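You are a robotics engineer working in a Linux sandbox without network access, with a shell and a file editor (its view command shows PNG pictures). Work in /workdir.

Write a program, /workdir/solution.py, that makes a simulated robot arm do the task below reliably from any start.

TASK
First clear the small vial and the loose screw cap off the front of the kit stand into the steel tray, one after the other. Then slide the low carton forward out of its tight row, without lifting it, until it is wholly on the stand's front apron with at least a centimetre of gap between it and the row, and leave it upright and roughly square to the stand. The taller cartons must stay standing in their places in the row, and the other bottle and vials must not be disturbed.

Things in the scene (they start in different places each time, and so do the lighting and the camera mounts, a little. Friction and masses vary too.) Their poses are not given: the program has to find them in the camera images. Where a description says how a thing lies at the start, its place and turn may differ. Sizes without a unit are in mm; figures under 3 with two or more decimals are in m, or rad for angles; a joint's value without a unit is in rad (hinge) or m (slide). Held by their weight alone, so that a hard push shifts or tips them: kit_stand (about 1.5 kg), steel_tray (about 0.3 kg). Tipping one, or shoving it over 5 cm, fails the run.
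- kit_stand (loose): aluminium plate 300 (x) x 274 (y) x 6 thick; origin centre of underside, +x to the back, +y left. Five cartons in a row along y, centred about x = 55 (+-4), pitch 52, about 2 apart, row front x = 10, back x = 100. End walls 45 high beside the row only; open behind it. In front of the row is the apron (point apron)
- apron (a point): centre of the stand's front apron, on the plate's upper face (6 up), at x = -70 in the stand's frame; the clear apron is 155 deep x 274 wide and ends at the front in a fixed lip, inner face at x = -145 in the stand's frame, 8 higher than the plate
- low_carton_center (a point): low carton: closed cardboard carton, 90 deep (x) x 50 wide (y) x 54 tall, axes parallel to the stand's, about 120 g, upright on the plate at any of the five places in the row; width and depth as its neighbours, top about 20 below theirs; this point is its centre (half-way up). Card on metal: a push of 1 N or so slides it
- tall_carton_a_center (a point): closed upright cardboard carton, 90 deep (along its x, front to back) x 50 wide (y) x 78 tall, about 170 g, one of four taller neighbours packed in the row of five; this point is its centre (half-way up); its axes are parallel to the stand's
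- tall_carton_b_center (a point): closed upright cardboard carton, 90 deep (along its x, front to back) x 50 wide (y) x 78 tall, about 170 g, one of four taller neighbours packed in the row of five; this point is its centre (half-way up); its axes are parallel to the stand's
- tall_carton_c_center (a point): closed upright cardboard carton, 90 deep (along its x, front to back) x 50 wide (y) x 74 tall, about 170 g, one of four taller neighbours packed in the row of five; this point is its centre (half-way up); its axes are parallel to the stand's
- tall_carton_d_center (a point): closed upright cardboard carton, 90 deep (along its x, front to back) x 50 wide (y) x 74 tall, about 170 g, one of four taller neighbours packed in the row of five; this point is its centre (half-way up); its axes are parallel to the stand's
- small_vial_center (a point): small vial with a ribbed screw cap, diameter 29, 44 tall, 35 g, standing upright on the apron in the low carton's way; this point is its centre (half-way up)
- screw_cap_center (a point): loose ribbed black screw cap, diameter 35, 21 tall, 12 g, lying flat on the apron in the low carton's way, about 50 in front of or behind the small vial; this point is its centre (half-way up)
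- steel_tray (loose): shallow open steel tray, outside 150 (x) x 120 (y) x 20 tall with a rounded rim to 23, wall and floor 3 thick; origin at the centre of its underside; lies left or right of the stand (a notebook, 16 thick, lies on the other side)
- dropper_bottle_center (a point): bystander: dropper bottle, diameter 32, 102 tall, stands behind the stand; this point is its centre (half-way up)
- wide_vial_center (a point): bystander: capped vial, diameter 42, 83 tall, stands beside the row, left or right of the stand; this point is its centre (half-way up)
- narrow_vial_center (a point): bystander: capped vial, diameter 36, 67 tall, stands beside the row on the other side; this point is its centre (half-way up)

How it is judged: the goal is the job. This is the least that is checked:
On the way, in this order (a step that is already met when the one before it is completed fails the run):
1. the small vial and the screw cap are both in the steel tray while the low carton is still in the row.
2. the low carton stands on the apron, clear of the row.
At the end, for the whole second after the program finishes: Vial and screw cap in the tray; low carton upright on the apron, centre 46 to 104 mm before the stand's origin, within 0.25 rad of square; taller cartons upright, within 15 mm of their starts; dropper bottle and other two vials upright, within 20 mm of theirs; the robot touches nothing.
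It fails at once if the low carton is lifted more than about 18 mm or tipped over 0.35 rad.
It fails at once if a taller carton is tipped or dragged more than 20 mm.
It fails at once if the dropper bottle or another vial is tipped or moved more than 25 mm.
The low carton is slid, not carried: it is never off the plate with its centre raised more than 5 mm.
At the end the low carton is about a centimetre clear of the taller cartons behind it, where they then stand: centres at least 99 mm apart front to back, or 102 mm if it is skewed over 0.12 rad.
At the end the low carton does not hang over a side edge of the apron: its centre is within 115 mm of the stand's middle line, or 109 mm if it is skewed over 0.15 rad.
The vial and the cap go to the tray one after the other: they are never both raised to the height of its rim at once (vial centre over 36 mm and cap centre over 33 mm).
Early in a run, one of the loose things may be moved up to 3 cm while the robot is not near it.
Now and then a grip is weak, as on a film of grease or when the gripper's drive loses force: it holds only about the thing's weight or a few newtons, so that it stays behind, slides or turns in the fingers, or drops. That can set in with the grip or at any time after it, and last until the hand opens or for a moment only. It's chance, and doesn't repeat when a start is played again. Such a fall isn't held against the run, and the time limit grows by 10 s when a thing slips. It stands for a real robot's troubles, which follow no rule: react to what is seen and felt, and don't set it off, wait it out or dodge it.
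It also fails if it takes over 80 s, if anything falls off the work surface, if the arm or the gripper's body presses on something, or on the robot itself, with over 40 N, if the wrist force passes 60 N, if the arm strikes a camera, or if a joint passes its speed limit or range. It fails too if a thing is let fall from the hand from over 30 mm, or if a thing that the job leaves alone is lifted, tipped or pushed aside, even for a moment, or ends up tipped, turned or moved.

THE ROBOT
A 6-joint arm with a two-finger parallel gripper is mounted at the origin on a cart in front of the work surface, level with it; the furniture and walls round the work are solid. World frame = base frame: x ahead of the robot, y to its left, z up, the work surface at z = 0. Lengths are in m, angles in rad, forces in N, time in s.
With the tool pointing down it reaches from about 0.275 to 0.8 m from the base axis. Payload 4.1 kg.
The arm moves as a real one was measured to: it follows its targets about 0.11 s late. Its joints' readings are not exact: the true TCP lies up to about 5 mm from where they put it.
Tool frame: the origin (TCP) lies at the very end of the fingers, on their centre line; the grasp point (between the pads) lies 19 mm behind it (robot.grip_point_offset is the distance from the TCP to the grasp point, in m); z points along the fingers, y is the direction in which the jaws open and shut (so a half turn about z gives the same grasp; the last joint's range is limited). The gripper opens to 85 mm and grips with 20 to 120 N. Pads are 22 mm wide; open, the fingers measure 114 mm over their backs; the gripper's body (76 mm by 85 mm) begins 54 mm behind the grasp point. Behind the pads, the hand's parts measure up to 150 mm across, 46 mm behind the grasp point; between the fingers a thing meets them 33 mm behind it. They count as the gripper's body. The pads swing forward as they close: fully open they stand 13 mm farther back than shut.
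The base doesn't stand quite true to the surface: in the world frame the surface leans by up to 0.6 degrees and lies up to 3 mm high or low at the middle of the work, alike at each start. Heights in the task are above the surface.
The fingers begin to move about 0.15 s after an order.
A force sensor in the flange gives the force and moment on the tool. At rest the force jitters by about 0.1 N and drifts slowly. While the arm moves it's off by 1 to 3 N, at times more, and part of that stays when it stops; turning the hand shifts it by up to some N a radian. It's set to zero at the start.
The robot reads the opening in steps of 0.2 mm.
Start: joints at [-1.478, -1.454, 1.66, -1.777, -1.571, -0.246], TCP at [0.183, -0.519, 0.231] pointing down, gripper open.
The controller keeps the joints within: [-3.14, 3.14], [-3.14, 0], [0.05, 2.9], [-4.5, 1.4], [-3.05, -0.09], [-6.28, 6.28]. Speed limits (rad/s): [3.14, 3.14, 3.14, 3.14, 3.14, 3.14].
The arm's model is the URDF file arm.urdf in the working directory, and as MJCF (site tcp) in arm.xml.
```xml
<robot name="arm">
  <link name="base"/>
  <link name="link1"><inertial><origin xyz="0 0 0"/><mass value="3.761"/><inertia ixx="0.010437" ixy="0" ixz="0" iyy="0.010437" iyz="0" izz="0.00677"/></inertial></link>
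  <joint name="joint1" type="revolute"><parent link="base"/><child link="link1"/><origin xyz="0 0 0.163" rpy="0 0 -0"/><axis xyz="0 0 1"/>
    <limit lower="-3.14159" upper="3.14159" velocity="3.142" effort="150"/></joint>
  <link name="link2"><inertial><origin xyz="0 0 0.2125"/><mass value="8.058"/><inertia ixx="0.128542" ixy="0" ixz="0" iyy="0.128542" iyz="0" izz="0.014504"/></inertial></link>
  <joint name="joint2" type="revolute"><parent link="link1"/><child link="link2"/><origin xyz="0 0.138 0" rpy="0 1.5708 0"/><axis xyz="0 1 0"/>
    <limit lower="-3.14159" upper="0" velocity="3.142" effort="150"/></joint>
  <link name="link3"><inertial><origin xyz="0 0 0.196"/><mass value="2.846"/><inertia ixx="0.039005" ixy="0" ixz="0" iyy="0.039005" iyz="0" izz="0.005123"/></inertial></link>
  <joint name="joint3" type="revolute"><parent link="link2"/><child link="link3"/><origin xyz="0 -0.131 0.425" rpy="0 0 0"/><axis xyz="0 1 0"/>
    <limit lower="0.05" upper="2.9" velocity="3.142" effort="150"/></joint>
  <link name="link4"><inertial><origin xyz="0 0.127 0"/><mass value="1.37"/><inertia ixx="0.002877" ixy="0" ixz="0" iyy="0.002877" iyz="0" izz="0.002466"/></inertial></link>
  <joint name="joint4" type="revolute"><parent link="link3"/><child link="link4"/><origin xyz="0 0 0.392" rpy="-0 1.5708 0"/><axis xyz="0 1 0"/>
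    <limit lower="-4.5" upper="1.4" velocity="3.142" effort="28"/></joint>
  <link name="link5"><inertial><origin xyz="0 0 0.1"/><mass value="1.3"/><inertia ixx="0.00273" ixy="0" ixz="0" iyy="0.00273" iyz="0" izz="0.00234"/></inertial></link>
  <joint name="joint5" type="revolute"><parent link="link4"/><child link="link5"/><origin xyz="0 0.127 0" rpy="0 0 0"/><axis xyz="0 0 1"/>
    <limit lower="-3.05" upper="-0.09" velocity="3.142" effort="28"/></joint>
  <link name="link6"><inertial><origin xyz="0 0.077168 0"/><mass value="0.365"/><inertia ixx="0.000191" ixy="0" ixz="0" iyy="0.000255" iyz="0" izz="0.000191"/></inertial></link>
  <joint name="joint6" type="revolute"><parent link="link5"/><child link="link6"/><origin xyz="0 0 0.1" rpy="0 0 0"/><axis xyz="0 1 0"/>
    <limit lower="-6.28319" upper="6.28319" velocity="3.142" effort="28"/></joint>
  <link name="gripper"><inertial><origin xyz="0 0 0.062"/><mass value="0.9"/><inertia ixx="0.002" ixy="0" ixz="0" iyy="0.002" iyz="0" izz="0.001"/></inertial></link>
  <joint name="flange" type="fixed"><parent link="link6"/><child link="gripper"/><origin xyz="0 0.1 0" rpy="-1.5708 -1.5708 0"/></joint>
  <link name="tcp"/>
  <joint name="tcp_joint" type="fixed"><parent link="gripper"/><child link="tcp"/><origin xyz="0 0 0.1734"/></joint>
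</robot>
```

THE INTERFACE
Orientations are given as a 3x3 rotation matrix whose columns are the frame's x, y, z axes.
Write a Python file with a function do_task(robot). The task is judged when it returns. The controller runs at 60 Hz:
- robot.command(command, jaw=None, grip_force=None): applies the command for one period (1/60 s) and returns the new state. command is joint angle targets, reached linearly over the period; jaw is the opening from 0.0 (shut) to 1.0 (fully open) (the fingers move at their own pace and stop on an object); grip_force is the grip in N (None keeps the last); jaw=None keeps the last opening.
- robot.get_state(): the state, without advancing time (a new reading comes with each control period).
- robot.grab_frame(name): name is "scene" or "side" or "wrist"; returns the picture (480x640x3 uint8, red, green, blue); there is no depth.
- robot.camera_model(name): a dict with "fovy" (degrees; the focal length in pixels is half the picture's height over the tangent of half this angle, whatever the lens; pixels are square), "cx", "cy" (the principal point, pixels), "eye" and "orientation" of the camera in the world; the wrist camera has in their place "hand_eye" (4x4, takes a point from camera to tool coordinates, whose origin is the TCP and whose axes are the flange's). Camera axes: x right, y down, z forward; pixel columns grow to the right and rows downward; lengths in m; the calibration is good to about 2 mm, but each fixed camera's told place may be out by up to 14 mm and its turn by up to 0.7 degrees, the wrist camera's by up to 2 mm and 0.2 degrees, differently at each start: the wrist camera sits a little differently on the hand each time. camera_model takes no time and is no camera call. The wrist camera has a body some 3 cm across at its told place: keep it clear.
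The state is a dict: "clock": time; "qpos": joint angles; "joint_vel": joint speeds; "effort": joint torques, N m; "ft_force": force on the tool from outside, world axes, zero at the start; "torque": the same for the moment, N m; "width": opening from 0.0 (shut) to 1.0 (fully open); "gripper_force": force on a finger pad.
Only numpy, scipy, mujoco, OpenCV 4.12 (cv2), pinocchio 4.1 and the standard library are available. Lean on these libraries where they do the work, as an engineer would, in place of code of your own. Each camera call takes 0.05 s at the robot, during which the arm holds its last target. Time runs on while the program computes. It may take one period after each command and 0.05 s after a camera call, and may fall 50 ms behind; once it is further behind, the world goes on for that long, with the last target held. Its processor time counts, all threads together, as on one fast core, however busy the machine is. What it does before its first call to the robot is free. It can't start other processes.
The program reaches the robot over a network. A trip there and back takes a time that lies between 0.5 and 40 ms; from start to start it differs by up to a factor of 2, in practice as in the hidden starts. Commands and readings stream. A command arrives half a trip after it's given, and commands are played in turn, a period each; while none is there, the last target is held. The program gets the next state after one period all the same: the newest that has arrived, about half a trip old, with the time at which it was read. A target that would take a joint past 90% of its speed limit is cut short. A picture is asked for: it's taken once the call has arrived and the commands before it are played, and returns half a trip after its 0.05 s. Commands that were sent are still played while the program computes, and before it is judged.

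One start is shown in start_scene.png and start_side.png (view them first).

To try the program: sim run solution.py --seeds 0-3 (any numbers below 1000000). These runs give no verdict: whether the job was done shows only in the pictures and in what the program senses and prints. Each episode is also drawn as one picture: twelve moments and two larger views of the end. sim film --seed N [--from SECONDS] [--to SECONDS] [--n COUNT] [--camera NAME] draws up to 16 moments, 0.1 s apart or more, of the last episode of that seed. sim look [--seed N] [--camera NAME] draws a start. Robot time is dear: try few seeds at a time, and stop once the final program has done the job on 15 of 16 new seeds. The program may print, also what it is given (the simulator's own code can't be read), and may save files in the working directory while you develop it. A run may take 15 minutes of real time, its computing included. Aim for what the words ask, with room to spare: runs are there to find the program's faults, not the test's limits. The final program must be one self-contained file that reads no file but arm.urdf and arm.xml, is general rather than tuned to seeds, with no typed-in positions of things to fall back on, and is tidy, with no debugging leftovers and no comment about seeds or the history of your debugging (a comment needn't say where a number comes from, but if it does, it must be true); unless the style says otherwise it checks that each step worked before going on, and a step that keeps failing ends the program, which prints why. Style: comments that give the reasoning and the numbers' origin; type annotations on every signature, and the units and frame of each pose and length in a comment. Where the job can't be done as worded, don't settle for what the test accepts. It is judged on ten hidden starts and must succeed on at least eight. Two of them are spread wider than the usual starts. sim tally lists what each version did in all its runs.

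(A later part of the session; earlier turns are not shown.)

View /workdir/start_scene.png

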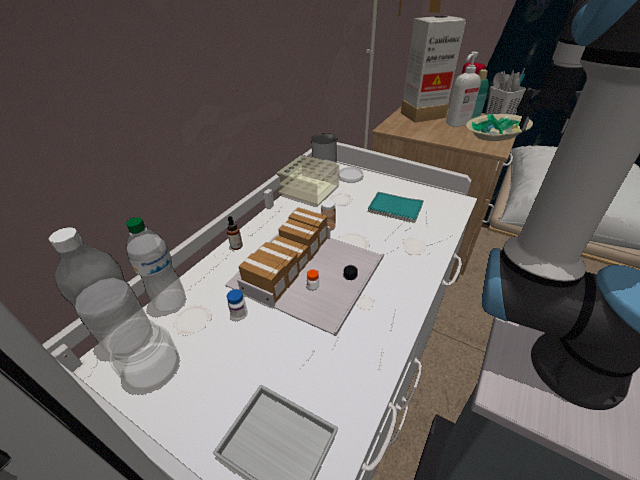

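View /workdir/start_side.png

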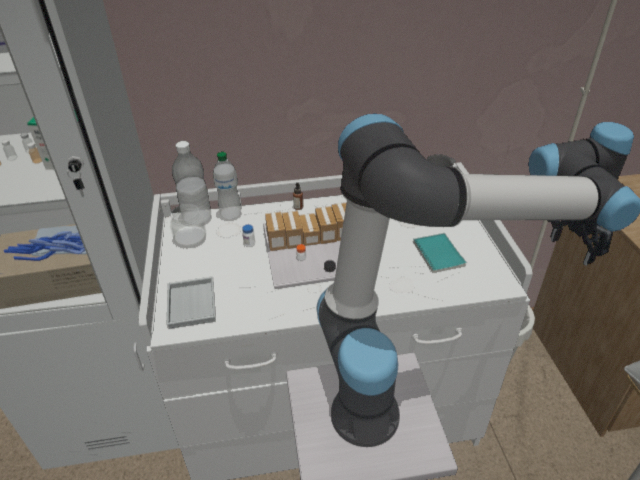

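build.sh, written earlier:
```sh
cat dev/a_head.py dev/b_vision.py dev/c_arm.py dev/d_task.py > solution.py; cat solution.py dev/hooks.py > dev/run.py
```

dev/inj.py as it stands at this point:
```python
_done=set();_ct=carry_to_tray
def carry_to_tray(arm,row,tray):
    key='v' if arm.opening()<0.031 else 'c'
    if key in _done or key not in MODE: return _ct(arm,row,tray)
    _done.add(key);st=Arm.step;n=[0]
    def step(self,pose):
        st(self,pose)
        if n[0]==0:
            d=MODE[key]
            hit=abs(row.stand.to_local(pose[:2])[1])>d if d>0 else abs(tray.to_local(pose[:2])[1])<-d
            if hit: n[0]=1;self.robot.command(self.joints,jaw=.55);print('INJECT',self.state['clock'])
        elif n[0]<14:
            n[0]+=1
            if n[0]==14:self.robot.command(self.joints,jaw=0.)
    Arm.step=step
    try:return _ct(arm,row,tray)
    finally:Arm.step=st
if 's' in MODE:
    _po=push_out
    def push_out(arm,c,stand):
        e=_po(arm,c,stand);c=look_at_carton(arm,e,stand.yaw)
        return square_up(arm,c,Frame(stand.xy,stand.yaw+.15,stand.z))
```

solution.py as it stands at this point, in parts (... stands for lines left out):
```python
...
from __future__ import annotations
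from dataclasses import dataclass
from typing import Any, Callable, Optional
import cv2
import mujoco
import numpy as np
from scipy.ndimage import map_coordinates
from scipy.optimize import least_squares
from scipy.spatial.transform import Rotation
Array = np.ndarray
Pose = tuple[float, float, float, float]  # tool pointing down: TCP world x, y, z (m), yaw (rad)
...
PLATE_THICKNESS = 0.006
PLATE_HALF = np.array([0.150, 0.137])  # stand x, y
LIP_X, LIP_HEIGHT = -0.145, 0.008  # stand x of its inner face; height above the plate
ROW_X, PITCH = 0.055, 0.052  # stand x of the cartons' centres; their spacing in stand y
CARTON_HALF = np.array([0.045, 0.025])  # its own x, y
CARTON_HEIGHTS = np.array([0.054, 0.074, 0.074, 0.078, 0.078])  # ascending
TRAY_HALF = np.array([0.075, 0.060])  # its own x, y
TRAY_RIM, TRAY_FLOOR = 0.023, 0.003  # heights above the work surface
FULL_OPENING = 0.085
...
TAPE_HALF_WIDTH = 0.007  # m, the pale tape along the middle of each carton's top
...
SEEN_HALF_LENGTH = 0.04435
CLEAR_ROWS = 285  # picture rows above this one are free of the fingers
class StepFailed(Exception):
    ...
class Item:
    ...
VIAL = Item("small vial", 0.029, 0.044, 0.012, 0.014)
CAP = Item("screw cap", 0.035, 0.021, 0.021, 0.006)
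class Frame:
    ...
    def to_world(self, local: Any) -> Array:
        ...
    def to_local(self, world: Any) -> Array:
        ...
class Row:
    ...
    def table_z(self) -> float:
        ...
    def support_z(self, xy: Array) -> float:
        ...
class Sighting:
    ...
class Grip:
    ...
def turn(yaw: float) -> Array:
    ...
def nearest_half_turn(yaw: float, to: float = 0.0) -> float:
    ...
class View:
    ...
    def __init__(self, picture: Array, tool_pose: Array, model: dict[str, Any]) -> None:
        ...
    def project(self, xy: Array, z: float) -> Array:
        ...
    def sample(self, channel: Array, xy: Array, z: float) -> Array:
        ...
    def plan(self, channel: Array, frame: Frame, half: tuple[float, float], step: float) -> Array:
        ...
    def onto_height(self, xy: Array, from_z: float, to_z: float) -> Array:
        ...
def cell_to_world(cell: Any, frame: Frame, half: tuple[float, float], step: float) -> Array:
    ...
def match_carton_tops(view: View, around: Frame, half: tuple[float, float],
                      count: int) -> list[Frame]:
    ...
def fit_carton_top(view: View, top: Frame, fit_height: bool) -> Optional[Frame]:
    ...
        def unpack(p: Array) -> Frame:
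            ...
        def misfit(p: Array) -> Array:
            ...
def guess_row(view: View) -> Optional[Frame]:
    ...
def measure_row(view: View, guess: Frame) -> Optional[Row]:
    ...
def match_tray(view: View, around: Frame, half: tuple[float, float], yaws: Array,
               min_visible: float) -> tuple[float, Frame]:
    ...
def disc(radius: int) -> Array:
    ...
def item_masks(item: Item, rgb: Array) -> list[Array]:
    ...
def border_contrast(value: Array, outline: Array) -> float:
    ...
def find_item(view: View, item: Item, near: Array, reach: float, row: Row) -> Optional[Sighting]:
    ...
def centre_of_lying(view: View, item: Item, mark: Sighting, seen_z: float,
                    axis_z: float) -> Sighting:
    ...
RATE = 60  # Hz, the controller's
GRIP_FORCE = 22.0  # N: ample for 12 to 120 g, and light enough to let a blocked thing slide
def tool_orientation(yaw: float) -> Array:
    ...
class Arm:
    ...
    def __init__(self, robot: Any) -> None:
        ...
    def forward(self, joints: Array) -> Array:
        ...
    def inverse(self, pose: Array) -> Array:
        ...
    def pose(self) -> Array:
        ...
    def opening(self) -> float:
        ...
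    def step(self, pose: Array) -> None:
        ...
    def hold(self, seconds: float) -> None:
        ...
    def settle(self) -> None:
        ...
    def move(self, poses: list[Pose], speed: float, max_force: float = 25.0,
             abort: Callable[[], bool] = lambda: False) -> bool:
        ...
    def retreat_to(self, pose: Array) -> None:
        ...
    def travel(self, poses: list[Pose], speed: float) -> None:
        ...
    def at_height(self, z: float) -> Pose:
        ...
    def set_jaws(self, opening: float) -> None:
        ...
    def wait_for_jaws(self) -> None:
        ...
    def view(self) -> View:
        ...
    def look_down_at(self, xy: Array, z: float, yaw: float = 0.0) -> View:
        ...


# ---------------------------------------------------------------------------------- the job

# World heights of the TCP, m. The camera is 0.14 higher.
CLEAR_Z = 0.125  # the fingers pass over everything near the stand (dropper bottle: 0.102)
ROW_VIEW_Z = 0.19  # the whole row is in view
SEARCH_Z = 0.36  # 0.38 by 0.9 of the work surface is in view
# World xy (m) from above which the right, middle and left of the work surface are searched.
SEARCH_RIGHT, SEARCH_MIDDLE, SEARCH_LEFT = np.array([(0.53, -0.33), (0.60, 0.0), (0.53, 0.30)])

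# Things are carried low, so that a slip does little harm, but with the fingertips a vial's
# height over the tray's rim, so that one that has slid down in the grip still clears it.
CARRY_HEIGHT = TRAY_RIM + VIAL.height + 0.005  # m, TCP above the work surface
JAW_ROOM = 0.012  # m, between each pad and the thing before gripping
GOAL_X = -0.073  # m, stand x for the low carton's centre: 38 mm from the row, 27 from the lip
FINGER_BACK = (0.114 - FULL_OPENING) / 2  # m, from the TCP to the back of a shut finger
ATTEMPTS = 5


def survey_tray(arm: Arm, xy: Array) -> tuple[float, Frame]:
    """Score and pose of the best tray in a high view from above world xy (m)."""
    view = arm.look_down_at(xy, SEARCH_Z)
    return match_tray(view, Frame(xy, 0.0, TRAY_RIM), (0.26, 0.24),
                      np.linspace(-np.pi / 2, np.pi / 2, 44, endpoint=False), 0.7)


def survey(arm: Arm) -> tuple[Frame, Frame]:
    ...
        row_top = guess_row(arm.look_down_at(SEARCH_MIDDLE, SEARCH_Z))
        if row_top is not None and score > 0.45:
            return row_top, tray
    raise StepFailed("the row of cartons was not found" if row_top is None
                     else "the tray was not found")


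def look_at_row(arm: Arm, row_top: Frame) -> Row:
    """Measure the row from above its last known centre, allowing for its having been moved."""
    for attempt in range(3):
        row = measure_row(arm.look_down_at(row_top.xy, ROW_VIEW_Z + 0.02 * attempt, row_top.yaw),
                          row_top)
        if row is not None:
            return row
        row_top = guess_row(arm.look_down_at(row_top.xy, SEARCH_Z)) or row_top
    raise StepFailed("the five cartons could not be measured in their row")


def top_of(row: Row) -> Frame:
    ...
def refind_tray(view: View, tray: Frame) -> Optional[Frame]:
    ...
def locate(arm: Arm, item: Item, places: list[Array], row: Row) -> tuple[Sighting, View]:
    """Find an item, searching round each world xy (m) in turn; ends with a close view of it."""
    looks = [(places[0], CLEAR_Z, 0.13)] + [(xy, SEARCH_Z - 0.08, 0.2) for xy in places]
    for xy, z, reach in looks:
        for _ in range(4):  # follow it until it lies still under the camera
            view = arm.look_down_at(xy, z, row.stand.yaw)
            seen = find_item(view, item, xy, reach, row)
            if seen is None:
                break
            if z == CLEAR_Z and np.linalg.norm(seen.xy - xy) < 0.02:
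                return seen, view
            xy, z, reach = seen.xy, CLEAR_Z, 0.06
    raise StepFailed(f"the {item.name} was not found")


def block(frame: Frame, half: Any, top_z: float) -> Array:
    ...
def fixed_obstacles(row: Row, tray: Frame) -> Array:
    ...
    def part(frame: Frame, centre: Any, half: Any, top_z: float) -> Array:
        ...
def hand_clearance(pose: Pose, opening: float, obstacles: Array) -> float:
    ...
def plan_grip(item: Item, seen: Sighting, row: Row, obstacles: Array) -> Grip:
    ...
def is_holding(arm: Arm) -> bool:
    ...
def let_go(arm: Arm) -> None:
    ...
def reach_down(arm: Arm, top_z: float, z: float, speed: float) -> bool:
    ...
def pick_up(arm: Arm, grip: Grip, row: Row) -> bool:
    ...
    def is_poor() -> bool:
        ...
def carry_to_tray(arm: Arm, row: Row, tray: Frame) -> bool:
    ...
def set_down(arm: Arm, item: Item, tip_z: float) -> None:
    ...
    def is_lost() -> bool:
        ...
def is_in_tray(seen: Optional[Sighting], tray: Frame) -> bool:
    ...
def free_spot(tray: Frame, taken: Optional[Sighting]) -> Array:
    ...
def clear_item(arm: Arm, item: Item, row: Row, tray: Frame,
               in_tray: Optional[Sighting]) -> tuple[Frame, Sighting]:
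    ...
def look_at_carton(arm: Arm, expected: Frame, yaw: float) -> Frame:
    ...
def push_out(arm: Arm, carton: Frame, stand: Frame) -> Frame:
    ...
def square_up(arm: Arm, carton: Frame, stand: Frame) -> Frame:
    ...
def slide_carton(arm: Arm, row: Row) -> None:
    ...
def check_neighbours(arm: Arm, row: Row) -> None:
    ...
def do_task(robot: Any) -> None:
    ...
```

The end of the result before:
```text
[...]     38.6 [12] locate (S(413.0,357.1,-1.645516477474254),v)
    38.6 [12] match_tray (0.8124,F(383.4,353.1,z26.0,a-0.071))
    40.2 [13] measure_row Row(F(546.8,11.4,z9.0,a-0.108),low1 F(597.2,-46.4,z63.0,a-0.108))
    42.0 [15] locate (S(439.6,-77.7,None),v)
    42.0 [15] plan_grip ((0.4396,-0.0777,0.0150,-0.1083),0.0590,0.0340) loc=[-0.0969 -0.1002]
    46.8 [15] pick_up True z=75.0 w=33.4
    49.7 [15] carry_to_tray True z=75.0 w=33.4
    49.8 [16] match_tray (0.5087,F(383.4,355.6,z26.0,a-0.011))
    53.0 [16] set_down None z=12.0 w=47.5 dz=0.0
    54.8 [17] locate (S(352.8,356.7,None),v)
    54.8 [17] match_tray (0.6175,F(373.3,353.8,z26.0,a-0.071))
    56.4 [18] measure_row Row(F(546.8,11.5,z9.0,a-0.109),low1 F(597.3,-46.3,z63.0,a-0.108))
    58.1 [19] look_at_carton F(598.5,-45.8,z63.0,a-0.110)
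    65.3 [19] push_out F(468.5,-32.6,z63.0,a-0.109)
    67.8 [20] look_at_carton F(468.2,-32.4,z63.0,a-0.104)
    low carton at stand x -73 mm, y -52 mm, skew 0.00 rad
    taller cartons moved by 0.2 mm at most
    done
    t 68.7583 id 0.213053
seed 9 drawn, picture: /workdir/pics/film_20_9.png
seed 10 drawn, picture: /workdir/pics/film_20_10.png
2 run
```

```bash
cd /workdir; python3 - <<'E'
s=open('dev/d_task.py').read()
def rep(a,b,new):
    global s
    i=s.index(a); j=s.index(b,i); s=s[:i]+new+s[j:]
rep("SEARCH_Z = ","\n# Things are carried","""SEARCH_Z = 0.38  # about 0.4 (x) by 0.9 (y) of the work surface is in view
# World xy (m) of the camera for searching the right, middle and left of the work surface.
SEARCH_POINTS = np.array([(0.51, -0.33), (0.60, 0.0), (0.51, 0.31)])
""")
rep("def survey_tray","def look_at_row",'''def search_tray(view: View, row_top: Frame, side: int) -> tuple[float, Frame]:
    """Score and pose of the best tray in a high view, left (1) or right (-1) of the stand."""
    # The window starts beyond the plate, whose edges could pass for a rim.
    middle = np.array([view.eye[0], row_top.xy[1] + side * 0.39])
    return match_tray(view, Frame(middle, 0.0, TRAY_RIM), (0.27, 0.22),
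                      np.linspace(-np.pi / 2, np.pi / 2, 44, endpoint=False), 0.7)


def survey(arm: Arm) -> tuple[Frame, Frame]:
    """Rough poses of the row's top and of the tray's rim."""
    for shift in (0.0, 0.06, -0.04):  # m, world x: other viewpoints if the first ones fail
        right, middle, left = SEARCH_POINTS + (shift, 0)
        right_view = arm.look_down_at(right, SEARCH_Z)  # the arm starts on this side
        row_top = guess_row(arm.look_down_at(middle, SEARCH_Z))
        if row_top is None:
            continue
        matches = [search_tray(right_view, row_top, -1)]
        if matches[0][0] < 0.7:  # a plainly seen tray scores about 0.8, other things under 0.4
            matches.append(search_tray(arm.look_down_at(left, SEARCH_Z), row_top, 1))
        score, tray = max(matches, key=lambda match: match[0])
        if score > 0.48:
            return row_top, tray
    raise StepFailed("the row of cartons was not found" if row_top is None
                     else "the tray was not found")


''')
s=s.replace("SEARCH_Z - 0.08","SEARCH_Z - 0.1")
open('dev/d_task.py','w').write(s)
E
sed -i "s/key='v' if arm.opening()<0.031 else 'c'/key='c' if .031<arm.opening()<0.037 else 'v'/" dev/inj.py
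sh dev/build.sh; (cat dev/run.py; echo "MODE={'c':.10}"; cat dev/inj.py) > dev/runB.py; sim run dev/runB.py --seeds 11-12; sed -n '/-- the job/,$p' solution.py; awk 'length>100' solution.py
```

```text
seed 11: ran (59.37 s, 0.12 s of it while the program computed)
  peaks (forces smoothed over 0.04 s; joint_speed as a share of its limit): {'wrist_N': 15.74, 'joint_speed': 0.54}
  printed:
    2.9 [1] match_tray (0.3267,F(340.6,-586.7,z23.0,a1.499))
    4.3 [2] match_tray (0.8109,F(486.0,288.3,z23.0,a0.214))
    5.9 [3] measure_row Row(F(537.7,-63.5,z10.4,a-0.147),low0 F(579.0,-174.5,z64.4,a-0.150))
    7.7 [5] locate (S(424.4,-79.7,None),v)
    7.7 [5] plan_grip ((0.4244,-0.0797,0.0244,-0.1465),0.0530,0.0213) loc=[-0.1097 -0.0326]
    12.1 [5] pick_up True z=76.4 w=28.1
    14.5 [5] carry_to_tray True z=76.4 w=28.1
    14.5 [6] match_tray (0.5661,F(488.9,286.3,z27.4,a0.184))
    18.2 [6] set_down None z=20.9 w=42.1 dz=-0.5
    20.0 [7] locate (S(518.0,290.3,None),v)
    20.0 [7] match_tray (0.8215,F(483.5,287.8,z27.4,a0.184))
    21.5 [8] measure_row Row(F(537.7,-63.4,z10.6,a-0.147),low0 F(578.9,-174.4,z64.6,a-0.150))
    23.3 [10] locate (S(484.2,-139.2,None),v)
    23.3 [10] plan_grip ((0.4842,-0.1392,0.0166,-0.1470),0.0590,0.0087) loc=[-0.0418 -0.0828]
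    28.1 [10] pick_up True z=76.6 w=33.4
    INJECT 29.225
      30.1 move stopped [ 0.4913  0.1695  0.0766 -0.0007] 0.2 15.0
    30.1 [10] carry_to_tray False z=76.6 w=0.0
    the grip on the screw cap failed; looking for it again
    30.6 [10] set_down None z=76.6 w=14.0 dz=66.0
    33.0 [12] locate (S(477.2,73.5,None),v)
    33.0 [12] plan_grip ((0.4772,0.0735,0.0166,-0.1470),0.0590,0.0269) loc=[-0.0799  0.1265]
    37.7 [12] pick_up True z=76.6 w=33.4
    39.2 [12] carry_to_tray True z=76.6 w=33.4
    39.3 [13] match_tray (0.5655,F(488.9,286.3,z27.4,a0.184))
    42.4 [13] set_down None z=13.7 w=47.5 dz=0.1
    44.2 [14] locate (S(458.1,278.8,None),v)
    44.2 [14] match_tray (0.6862,F(478.6,286.9,z27.4,a0.184))
    45.7 [15] measure_row Row(F(537.7,-63.4,z10.6,a-0.146),low0 F(579.0,-174.4,z64.6,a-0.149))
    47.4 [16] look_at_carton F(579.1,-171.1,z64.6,a-0.147)
    54.5 [16] push_out F(450.6,-153.6,z64.6,a-0.146)
    57.0 [17] look_at_carton F(449.8,-155.3,z64.6,a-0.147)
    low carton at stand x -74 mm, y -104 mm, skew -0.00 rad
    taller cartons moved by 0.3 mm at most
    done
    t 58.0083 id 0.212307
seed 12: ran (63.82 s, 0.08 s of it while the program computed)
  peaks (forces smoothed over 0.04 s; joint_speed as a share of its limit): {'wrist_N': 15.9, 'joint_speed': 0.54}
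  printed:
    2.9 [1] match_tray (0.7766,F(451.7,-313.5,z23.0,a-0.214))
    4.0 [2] measure_row Row(F(558.0,19.2,z11.1,a-0.102),low2 F(611.4,13.5,z65.1,a-0.102))
    5.7 [4] locate (S(509.3,20.7,None),v)
    5.7 [4] plan_grip ((0.5093,0.0207,0.0251,-0.1022),0.0530,0.0126) loc=[-0.0486 -0.0035]
    10.0 [4] pick_up True z=77.1 w=28.1
    12.2 [4] carry_to_tray True z=77.1 w=28.1
    12.3 [5] match_tray (0.4703,F(431.6,-312.3,z28.1,a-0.184))
    15.9 [5] set_down None z=19.5 w=42.1 dz=-2.7
    17.6 [6] locate (S(460.8,-318.2,None),v)
    17.6 [6] match_tray (0.8969,F(434.5,-310.3,z28.1,a-0.184))
    19.1 [7] measure_row Row(F(557.9,19.3,z11.4,a-0.102),low2 F(611.3,13.7,z65.4,a-0.102))
    20.9 [9] locate (S(490.7,108.0,None),v)
    20.9 [9] plan_grip ((0.4907,0.1080,0.0174,-0.1020),0.0590,0.0229) loc=[-0.0759  0.0814]
      25.0 move stopped [ 0.4907  0.108   0.0212 -0.102 ] 0.1 50.0
    25.0 [9] pick_up False z=21.2 w=34.5
    the grip on the screw cap failed; looking for it again
    26.2 [9] set_down None z=12.4 w=48.5 dz=-5.0
    28.0 [10] locate (S(490.4,107.4,None),v)
    28.0 [10] plan_grip ((0.4904,0.1074,0.0174,-0.1020),0.0590,0.0231) loc=[-0.0761  0.0807]
    32.7 [10] pick_up True z=77.4 w=33.4
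    INJECT 33.7667
      34.7 move stopped [ 0.4555 -0.1954  0.0774 -0.1383] 0.2 15.0
    34.7 [10] carry_to_tray False z=77.4 w=0.0
    the grip on the screw cap failed; looking for it again
    35.1 [10] set_down None z=77.4 w=14.0 dz=66.0
    37.5 [12] locate (S(459.2,-126.3,None),v)
    37.5 [12] plan_grip ((0.4592,-0.1263,0.0114,-0.1020),0.0590,0.0303) loc=[-0.0833 -0.1549]
    42.5 [12] pick_up True z=77.4 w=34.8
    43.8 [12] carry_to_tray True z=77.4 w=34.8
    43.9 [13] match_tray (0.5343,F(436.9,-310.8,z28.1,a-0.184))
    47.0 [13] set_down None z=15.2 w=48.8 dz=0.8
    48.8 [14] locate (S(402.4,-304.0,None),v)
    48.8 [14] match_tray (0.6340,F(429.6,-309.4,z28.1,a-0.184))
    50.3 [15] measure_row Row(F(558.0,19.3,z11.4,a-0.103),low2 F(611.4,13.7,z65.4,a-0.101))
    52.0 [16] look_at_carton F(609.5,13.5,z65.4,a-0.103)
    59.0 [16] push_out F(485.4,27.4,z65.4,a-0.103)
    61.5 [17] look_at_carton F(486.7,26.1,z65.4,a-0.099)
    low carton at stand x -72 mm, y -1 mm, skew 0.00 rad
    taller cartons moved by 0.2 mm at most
    done
    t 62.45 id 0.241230
seed 11 drawn, picture: /workdir/pics/film_22_11.png
seed 12 drawn, picture: /workdir/pics/film_22_12.png
2 run
# ---------------------------------------------------------------------------------- the job

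# World heights of the TCP, m. The camera is 0.14 higher.
CLEAR_Z = 0.125  # the fingers pass over everything near the stand (dropper bottle: 0.102)
ROW_VIEW_Z = 0.19  # the whole row is in view
SEARCH_Z = 0.38  # about 0.4 (x) by 0.9 (y) of the work surface is in view
# World xy (m) of the camera for searching the right, middle and left of the work surface.
SEARCH_POINTS = np.array([(0.51, -0.33), (0.60, 0.0), (0.51, 0.31)])

# Things are carried low, so that a slip does little harm, but with the fingertips a vial's
# height over the tray's rim, so that one that has slid down in the grip still clears it.
CARRY_HEIGHT = TRAY_RIM + VIAL.height + 0.005  # m, TCP above the work surface
JAW_ROOM = 0.012  # m, between each pad and the thing before gripping
GOAL_X = -0.073  # m, stand x for the low carton's centre: 38 mm from the row, 27 from the lip
FINGER_BACK = (0.114 - FULL_OPENING) / 2  # m, from the TCP to the back of a shut finger
ATTEMPTS = 5


def search_tray(view: View, row_top: Frame, side: int) -> tuple[float, Frame]:
    """Score and pose of the best tray in a high view, left (1) or right (-1) of the stand."""
    # The window starts beyond the plate, whose edges could pass for a rim.
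    middle = np.array([view.eye[0], row_top.xy[1] + side * 0.39])
    return match_tray(view, Frame(middle, 0.0, TRAY_RIM), (0.27, 0.22),
                      np.linspace(-np.pi / 2, np.pi / 2, 44, endpoint=False), 0.7)


def survey(arm: Arm) -> tuple[Frame, Frame]:
    """Rough poses of the row's top and of the tray's rim."""
    for shift in (0.0, 0.06, -0.04):  # m, world x: other viewpoints if the first ones fail
        right, middle, left = SEARCH_POINTS + (shift, 0)
        right_view = arm.look_down_at(right, SEARCH_Z)  # the arm starts on this side
        row_top = guess_row(arm.look_down_at(middle, SEARCH_Z))
        if row_top is None:
            continue
        matches = [search_tray(right_view, row_top, -1)]
        if matches[0][0] < 0.7:  # a plainly seen tray scores about 0.8, other things under 0.4
            matches.append(search_tray(arm.look_down_at(left, SEARCH_Z), row_top, 1))
        score, tray = max(matches, key=lambda match: match[0])
        if score > 0.48:
            return row_top, tray
    raise StepFailed("the row of cartons was not found" if row_top is None
                     else "the tray was not found")


def look_at_row(arm: Arm, row_top: Frame) -> Row:
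    """Measure the row from above its last known centre, allowing for its having been moved."""
    for attempt in range(3):
        row = measure_row(arm.look_down_at(row_top.xy, ROW_VIEW_Z + 0.02 * attempt, row_top.yaw),
                          row_top)
        if row is not None:
            return row
        row_top = guess_row(arm.look_down_at(row_top.xy, SEARCH_Z)) or row_top
    raise StepFailed("the five cartons could not be measured in their row")


def top_of(row: Row) -> Frame:
    """Centre of the cartons' tops."""
    return Frame(row.stand.to_world((ROW_X, 0)), row.stand.yaw,
                 row.stand.z + CARTON_HEIGHTS.mean())


def refind_tray(view: View, tray: Frame) -> Optional[Frame]:
    """The tray in a close view that may show only part of it, within 5 cm of where it was."""
    score, found = match_tray(view, tray, tuple(TRAY_HALF + 0.055),
                              tray.yaw + np.linspace(-0.3, 0.3, 21), 0.35)
    return found if score > 0.35 else None


def locate(arm: Arm, item: Item, places: list[Array], row: Row) -> tuple[Sighting, View]:
    """Find an item, searching round each world xy (m) in turn; ends with a close view of it."""
    looks = [(places[0], CLEAR_Z, 0.13)] + [(xy, SEARCH_Z - 0.1, 0.2) for xy in places]
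    for xy, z, reach in looks:
        for _ in range(4):  # follow it until it lies still under the camera
            view = arm.look_down_at(xy, z, row.stand.yaw)
            seen = find_item(view, item, xy, reach, row)
            if seen is None:
                break
            if z == CLEAR_Z and np.linalg.norm(seen.xy - xy) < 0.02:
                return seen, view
            xy, z, reach = seen.xy, CLEAR_Z, 0.06
    raise StepFailed(f"the {item.name} was not found")


def block(frame: Frame, half: Any, top_z: float) -> Array:
    """Points (n, 3; world, m) on the top of an upright block with half sizes `half` (m)."""
    x, y = (np.linspace(-h, h, int(2 * h / 0.006) + 2) for h in half)
    xy = frame.to_world(np.stack(np.meshgrid(x, y), axis=-1).reshape(-1, 2))
    return np.c_[xy, np.full(len(xy), top_z)]


def fixed_obstacles(row: Row, tray: Frame) -> Array:
    """Points (n, 3; world, m) on the tops of the things that the hand must keep clear of."""
    def part(frame: Frame, centre: Any, half: Any, top_z: float) -> Array:
        """A block whose centre and half sizes (m) are in `frame`; top_z (m) is in the world."""
        return block(Frame(frame.to_world(centre), frame.yaw, top_z), half, top_z)

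    stand = row.stand
    blocks = [block(top, CARTON_HALF, top.z) for top in row.cartons]
    blocks.append(part(stand, (LIP_X - 0.002, 0), (0.002, PLATE_HALF[1]), stand.z + LIP_HEIGHT))
    for side in (-1, 1):
        # The vials beside the row are not measured: their whole strip is taken as 83 mm tall.
        blocks.append(part(stand, (ROW_X, side * 0.18), (0.065, 0.045), row.table_z + 0.083))
        blocks.append(part(tray, (side * TRAY_HALF[0], 0), (0.002, TRAY_HALF[1]), tray.z))
        blocks.append(part(tray, (0, side * TRAY_HALF[1]), (TRAY_HALF[0], 0.002), tray.z))
    return np.vstack(blocks)


def hand_clearance(pose: Pose, opening: float, obstacles: Array) -> float:
    """Least distance (m) from the hand, at a Pose and opening (m), to the obstacles' points."""
    local = np.abs(Frame(np.array(pose[:2]), pose[3], 0.0).to_local(obstacles[:, :2]))
    # Half sizes along tool x and y, and the height above the TCP at which each part begins (m):
    # the fingers, their links, the knuckles and the body.
    parts = ((0.014, opening / 2 + FINGER_BACK, 0.0), (0.020, opening / 2 + 0.033, 0.036),
             (0.020, 0.075, 0.060), (0.043, 0.043, 0.072))
    return min(np.maximum((local - (x, y)).max(axis=1), pose[2] + z - obstacles[:, 2]).min()
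               for x, y, z in parts)


def plan_grip(item: Item, seen: Sighting, row: Row, obstacles: Array) -> Grip:
    """The grip that leaves the hand most room among the obstacles' points (world, m)."""
    square = row.stand.yaw
    if seen.lying_yaw is None:
        z = row.support_z(seen.xy) + item.tip_height
        ways = [(square + skew, item.diameter) for skew in np.linspace(-1.5, 1.5, 31)]
    else:  # across its axis or end to end, with the pads reaching below the axis
        z = row.support_z(seen.xy) + 0.007
        ways = [(nearest_half_turn(seen.lying_yaw, square), item.diameter),
                (nearest_half_turn(seen.lying_yaw + np.pi / 2, square), item.height)]
    grips = []
    for yaw, width in ways:
        for raised in (0.0, 0.004):
            pose, opening = (*seen.xy, z + raised, yaw), width + 2 * JAW_ROOM
            grips.append(Grip(pose, opening, hand_clearance(pose, opening, obstacles)))
    # Room beyond 12 mm is of no use; within it, a square and deep grip is preferred.
    best = max(grips, key=lambda grip: min(grip.room, 0.012) - 0.003 * abs(grip.pose[3] - square)
               - 0.8 * (grip.pose[2] - z))
    if best.room < -0.012:  # more than the hand's and the obstacles' outlines are overstated by
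        raise StepFailed(f"there is no room to grip the {item.name}")
    return best


def is_holding(arm: Arm) -> bool:
    """Whether something keeps the shut jaws apart; both items are over 20 mm every way."""
    return arm.opening() > 0.012


def let_go(arm: Arm) -> None:
    """Open the jaws by just 7 mm a side, which keeps the hand narrow among other things."""
    arm.set_jaws(arm.opening() + 0.014)
    arm.wait_for_jaws()


def reach_down(arm: Arm, top_z: float, z: float, speed: float) -> bool:
    """Lower the TCP to world height z (m), feeling its way at `speed` (m/s) from top_z (m).

    False if it lands on something well short of z.
    """
    arm.travel([arm.at_height(top_z + 0.006)], 0.15)
    arm.move([arm.at_height(z)], speed, max_force=6.0)
    return arm.target[2] < z + 0.004


def pick_up(arm: Arm, grip: Grip, row: Row) -> bool:
    """Grip an item and lift it to carrying height; False if the grip misses or is weak."""
    def is_poor() -> bool:
        """Whether the jaws are empty or have lost most of their force."""
        return not is_holding(arm) or arm.state["gripper_force"] < 0.3 * GRIP_FORCE

    x, y, z, yaw = grip.pose
    arm.set_jaws(grip.opening)
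    arm.travel([(x, y, CLEAR_Z, yaw)], 0.3)
    # Fingertips landing on metal at 12 mm/s were measured to peak at 35 N: no faster if they may.
    if not reach_down(arm, row.stand.z + VIAL.height, z, 0.03 if grip.room > 0.002 else 0.012):
        return False
    arm.set_jaws(0.0)
    arm.wait_for_jaws()
    # The force limit is high because any load left from closing is released on the way up.
    return not is_poor() and arm.move([arm.at_height(row.table_z + CARRY_HEIGHT)], 0.1,
                                      max_force=50.0, abort=is_poor)


def carry_to_tray(arm: Arm, row: Row, tray: Frame) -> bool:
    """Carry the item to above the tray's middle; False if it is lost on the way."""
    z, yaw = row.table_z + CARRY_HEIGHT, tray.yaw
    side = np.sign(row.stand.to_local(tray.xy)[1])
    # Along the apron and on to 0.26 m from the middle line, in front of the vial beside the row.
    lane_x, lane_end = -0.08, 0.26
    y = row.stand.to_local(arm.target[:2])[1]
    route = []
    if side * y < lane_end - 0.03:
        route = [(*row.stand.to_world((lane_x, y + side * 0.03)), z, arm.target[3]),
                 (*row.stand.to_world((lane_x, side * lane_end)), z, (arm.target[3] + yaw) / 2)]
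    return arm.move([*route, (*tray.xy, z, yaw)], 0.2, max_force=15.0,
                    abort=lambda: not is_holding(arm))


def set_down(arm: Arm, item: Item, tip_z: float) -> None:
    """Lower the item, if it is still held, until it touches, and open the jaws.

    tip_z (m, world) is the TCP's height at the touch if the item has not slid in the grip.
    """
    def is_lost() -> bool:
        """Whether the item has left the jaws."""
        return not is_holding(arm)

    # It can have slid down by as much as the fingers overlapped it: from there on, go slowly.
    feel_z = tip_z + item.height - item.tip_height
    if not is_lost() and arm.target[2] > feel_z:
        arm.move([arm.at_height(feel_z)], 0.08, max_force=10.0, abort=is_lost)
    if not is_lost():
        arm.move([arm.at_height(tip_z - 0.005)], 0.02, max_force=5.0, abort=is_lost)
    let_go(arm)


def is_in_tray(seen: Optional[Sighting], tray: Frame) -> bool:
    """Whether a sighted item's centre is inside the tray's walls."""
    return seen is not None and bool(np.all(np.abs(tray.to_local(seen.xy)) < TRAY_HALF - 0.008))


def free_spot(tray: Frame, taken: Optional[Sighting]) -> Array:
    """World xy (m) on the tray's long axis for the next item, 60 mm from `taken` if possible."""
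    if taken is None:
        return tray.to_world((0.030, 0))
    x = tray.to_local(taken.xy)[0]
    # At 45 mm from the middle the cap is still 9 mm from the end wall.
    return tray.to_world((np.copysign(np.clip(0.060 - abs(x), 0.030, 0.045), -x), 0))


def clear_item(arm: Arm, item: Item, row: Row, tray: Frame,
               in_tray: Optional[Sighting]) -> tuple[Frame, Sighting]:
    """Put an item into the tray, away from what is there; returns both as last seen."""
    apron = row.stand.to_world((-0.07, 0))
    last_xy = apron
    for attempt in range(ATTEMPTS + 1):
        seen, view = locate(arm, item, [last_xy, apron, (apron + tray.xy) / 2, tray.xy], row)
        if np.linalg.norm(seen.xy - tray.xy) < 0.13:
            tray = refind_tray(view, tray) or tray
            if is_in_tray(seen, tray):
                return tray, seen
        if attempt == ATTEMPTS:
            break
        obstacles = fixed_obstacles(row, tray)
        cap = find_item(view, CAP, seen.xy, 0.09, row) if item is VIAL else None
        if cap is not None:
            cap_z = row.support_z(cap.xy) + CAP.height
            obstacles = np.vstack([obstacles, block(Frame(cap.xy, row.stand.yaw, cap_z),
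                                                    (CAP.diameter / 2,) * 2, cap_z)])
        grip = plan_grip(item, seen, row, obstacles)
        tip_height = grip.pose[2] - row.support_z(seen.xy)
        if pick_up(arm, grip, row) and carry_to_tray(arm, row, tray):
            tray = refind_tray(arm.view(), tray) or tray  # it may have been moved since
            arm.move([(*free_spot(tray, in_tray), arm.target[2], tray.yaw)], 0.12,
                     abort=lambda: not is_holding(arm))
            set_down(arm, item, row.table_z + TRAY_FLOOR + tip_height)
        else:
            print(f"the grip on the {item.name} failed; looking for it again")
            set_down(arm, item, row.support_z(arm.target[:2]) + tip_height)
        last_xy = arm.target[:2]
    raise StepFailed(f"the {item.name} is not in the tray after {ATTEMPTS} attempts")


def look_at_carton(arm: Arm, expected: Frame, yaw: float) -> Frame:
    """Measure the low carton's top from above it, with the hand at `yaw` (rad)."""
    for z in (CLEAR_Z, CLEAR_Z + 0.03, CLEAR_Z + 0.06):
        view = arm.look_down_at(expected.xy, z, yaw)
        # The window is too narrow to take in a neighbour's tape.
        for top in match_carton_tops(view, expected, (0.09, 0.045), 1):
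            expected = top
            fitted = fit_carton_top(view, top, False)
            if fitted is not None and np.linalg.norm(fitted.xy - view.eye[:2]) < 0.025:
                return fitted
    raise StepFailed("the low carton could not be measured")


def push_out(arm: Arm, carton: Frame, stand: Frame) -> Frame:
    """Push the carton forward from behind with shut fingers; returns where it should now be.

    The jaws' travel lies along the slot, so the hand's thin side passes between the neighbours,
    54 mm apart, and the flat back of a finger, 22 mm wide, keeps the carton straight.
    """
    yaw = stand.yaw - np.pi / 2
    arm.set_jaws(0.0)
    turned = look_at_carton(arm, carton, yaw)
    # The camera's mounting error turns with the hand. `carton` was measured with the hand square
    # to the stand, so the difference that the quarter turn makes gives the error, to take out.
    error = np.linalg.solve(np.eye(2) - turn(-np.pi / 2), carton.xy - turned.xy)
    true_xy = carton.xy - error if np.linalg.norm(error) < 0.006 else turned.xy
    x, y = stand.to_local(true_xy)
    contact = CARTON_HALF[0] + FINGER_BACK  # m, from the carton's centre to the pushing TCP
    z = carton.z - 0.020  # the fingers bear on its back, the hand's wide parts pass over the row
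    arm.travel([(*stand.to_world((x + contact + 0.008, y)), CLEAR_Z, yaw)], 0.3)
    if not reach_down(arm, stand.z + CARTON_HEIGHTS.max(), z, 0.03):
        return carton
    # The carton takes about 1 N and the sensor is off by up to 3 N: 6 N means a jam.
    arm.move([(*stand.to_world((GOAL_X + contact, y)), z, yaw)], 0.045, max_force=6.0)
    reached = stand.to_local(arm.target[:2])[0]
    arm.travel([(*stand.to_world((reached + 0.008, y)), z, yaw)], 0.05)
    return Frame(stand.to_world((min(x, reached - contact), y)), stand.yaw, carton.z)


def square_up(arm: Arm, carton: Frame, stand: Frame) -> Frame:
    """Grip the carton by its sides and slide it to its place; returns where it should now be."""
    y = np.clip(stand.to_local(carton.xy)[1], -2 * PITCH, 2 * PITCH)
    z = carton.z - 0.025  # the hand's body is then above the row
    arm.set_jaws(2 * (CARTON_HALF[1] + JAW_ROOM))
    arm.travel([(*carton.xy, CLEAR_Z, carton.yaw)], 0.15)
    if not reach_down(arm, stand.z + CARTON_HEIGHTS.max(), z, 0.03):
        return carton
    arm.set_jaws(0.0)
    arm.wait_for_jaws()
    arm.move([(*stand.to_world((GOAL_X, y)), z, stand.yaw)], 0.03, max_force=15.0)
    let_go(arm)
    return Frame(arm.target[:2], arm.target[3], carton.z)


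def slide_carton(arm: Arm, row: Row) -> None:
    """Bring the low carton onto the apron, square and clear of the row."""
    stand, carton = row.stand, row.cartons[row.low]
    for _ in range(ATTEMPTS):
        in_row = stand.to_local(carton.xy)[0] > ROW_X - 2 * CARTON_HALF[0]
        expected = push_out(arm, carton, stand) if in_row else square_up(arm, carton, stand)
        carton = look_at_carton(arm, expected, stand.yaw)
        (x, y), skew = stand.to_local(carton.xy), carton.yaw - stand.yaw
        print(f"low carton at stand x {x * 1e3:.0f} mm, y {y * 1e3:.0f} mm, skew {skew:.2f} rad")
        # Well inside the job's bounds: 20 mm or more from the row, and no overhang at the sides.
        if abs(x - GOAL_X) < 0.014 and abs(y) < 2 * PITCH + 0.004 and abs(skew) < 0.08:
            return
    raise StepFailed(f"the low carton is not in place after {ATTEMPTS} attempts")


def check_neighbours(arm: Arm, row: Row) -> None:
    """Check that the taller cartons stand where they stood before the push."""
    view = arm.look_down_at(top_of(row).xy, ROW_VIEW_Z, row.stand.yaw)
    shifts = []
    for before in row.cartons[:row.low] + row.cartons[row.low + 1:]:
        now = fit_carton_top(view, before, False)
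        shifts.append(np.inf if now is None else np.linalg.norm(now.xy - before.xy))
    if max(shifts) > 0.01:
        raise StepFailed("a taller carton is no longer in its place")
    print(f"taller cartons moved by {max(shifts) * 1e3:.1f} mm at most")


def do_task(robot: Any) -> None:
    """Do the job, or stop clear of everything and print why not."""
    arm = Arm(robot)
    try:
        row_top, tray = survey(arm)
        # The row is measured afresh before each step: the stand is loose and may be moved.
        row = look_at_row(arm, row_top)
        tray.z = row.table_z + TRAY_RIM
        tray, vial = clear_item(arm, VIAL, row, tray, None)
        row = look_at_row(arm, top_of(row))
        clear_item(arm, CAP, row, tray, vial)
        row = look_at_row(arm, top_of(row))
        slide_carton(arm, row)
        check_neighbours(arm, row)
        print("done")
    except StepFailed as failure:
        print(f"stopped: {failure}")
        arm.move([arm.at_height(max(arm.target[2], CLEAR_Z))], 0.1)
```

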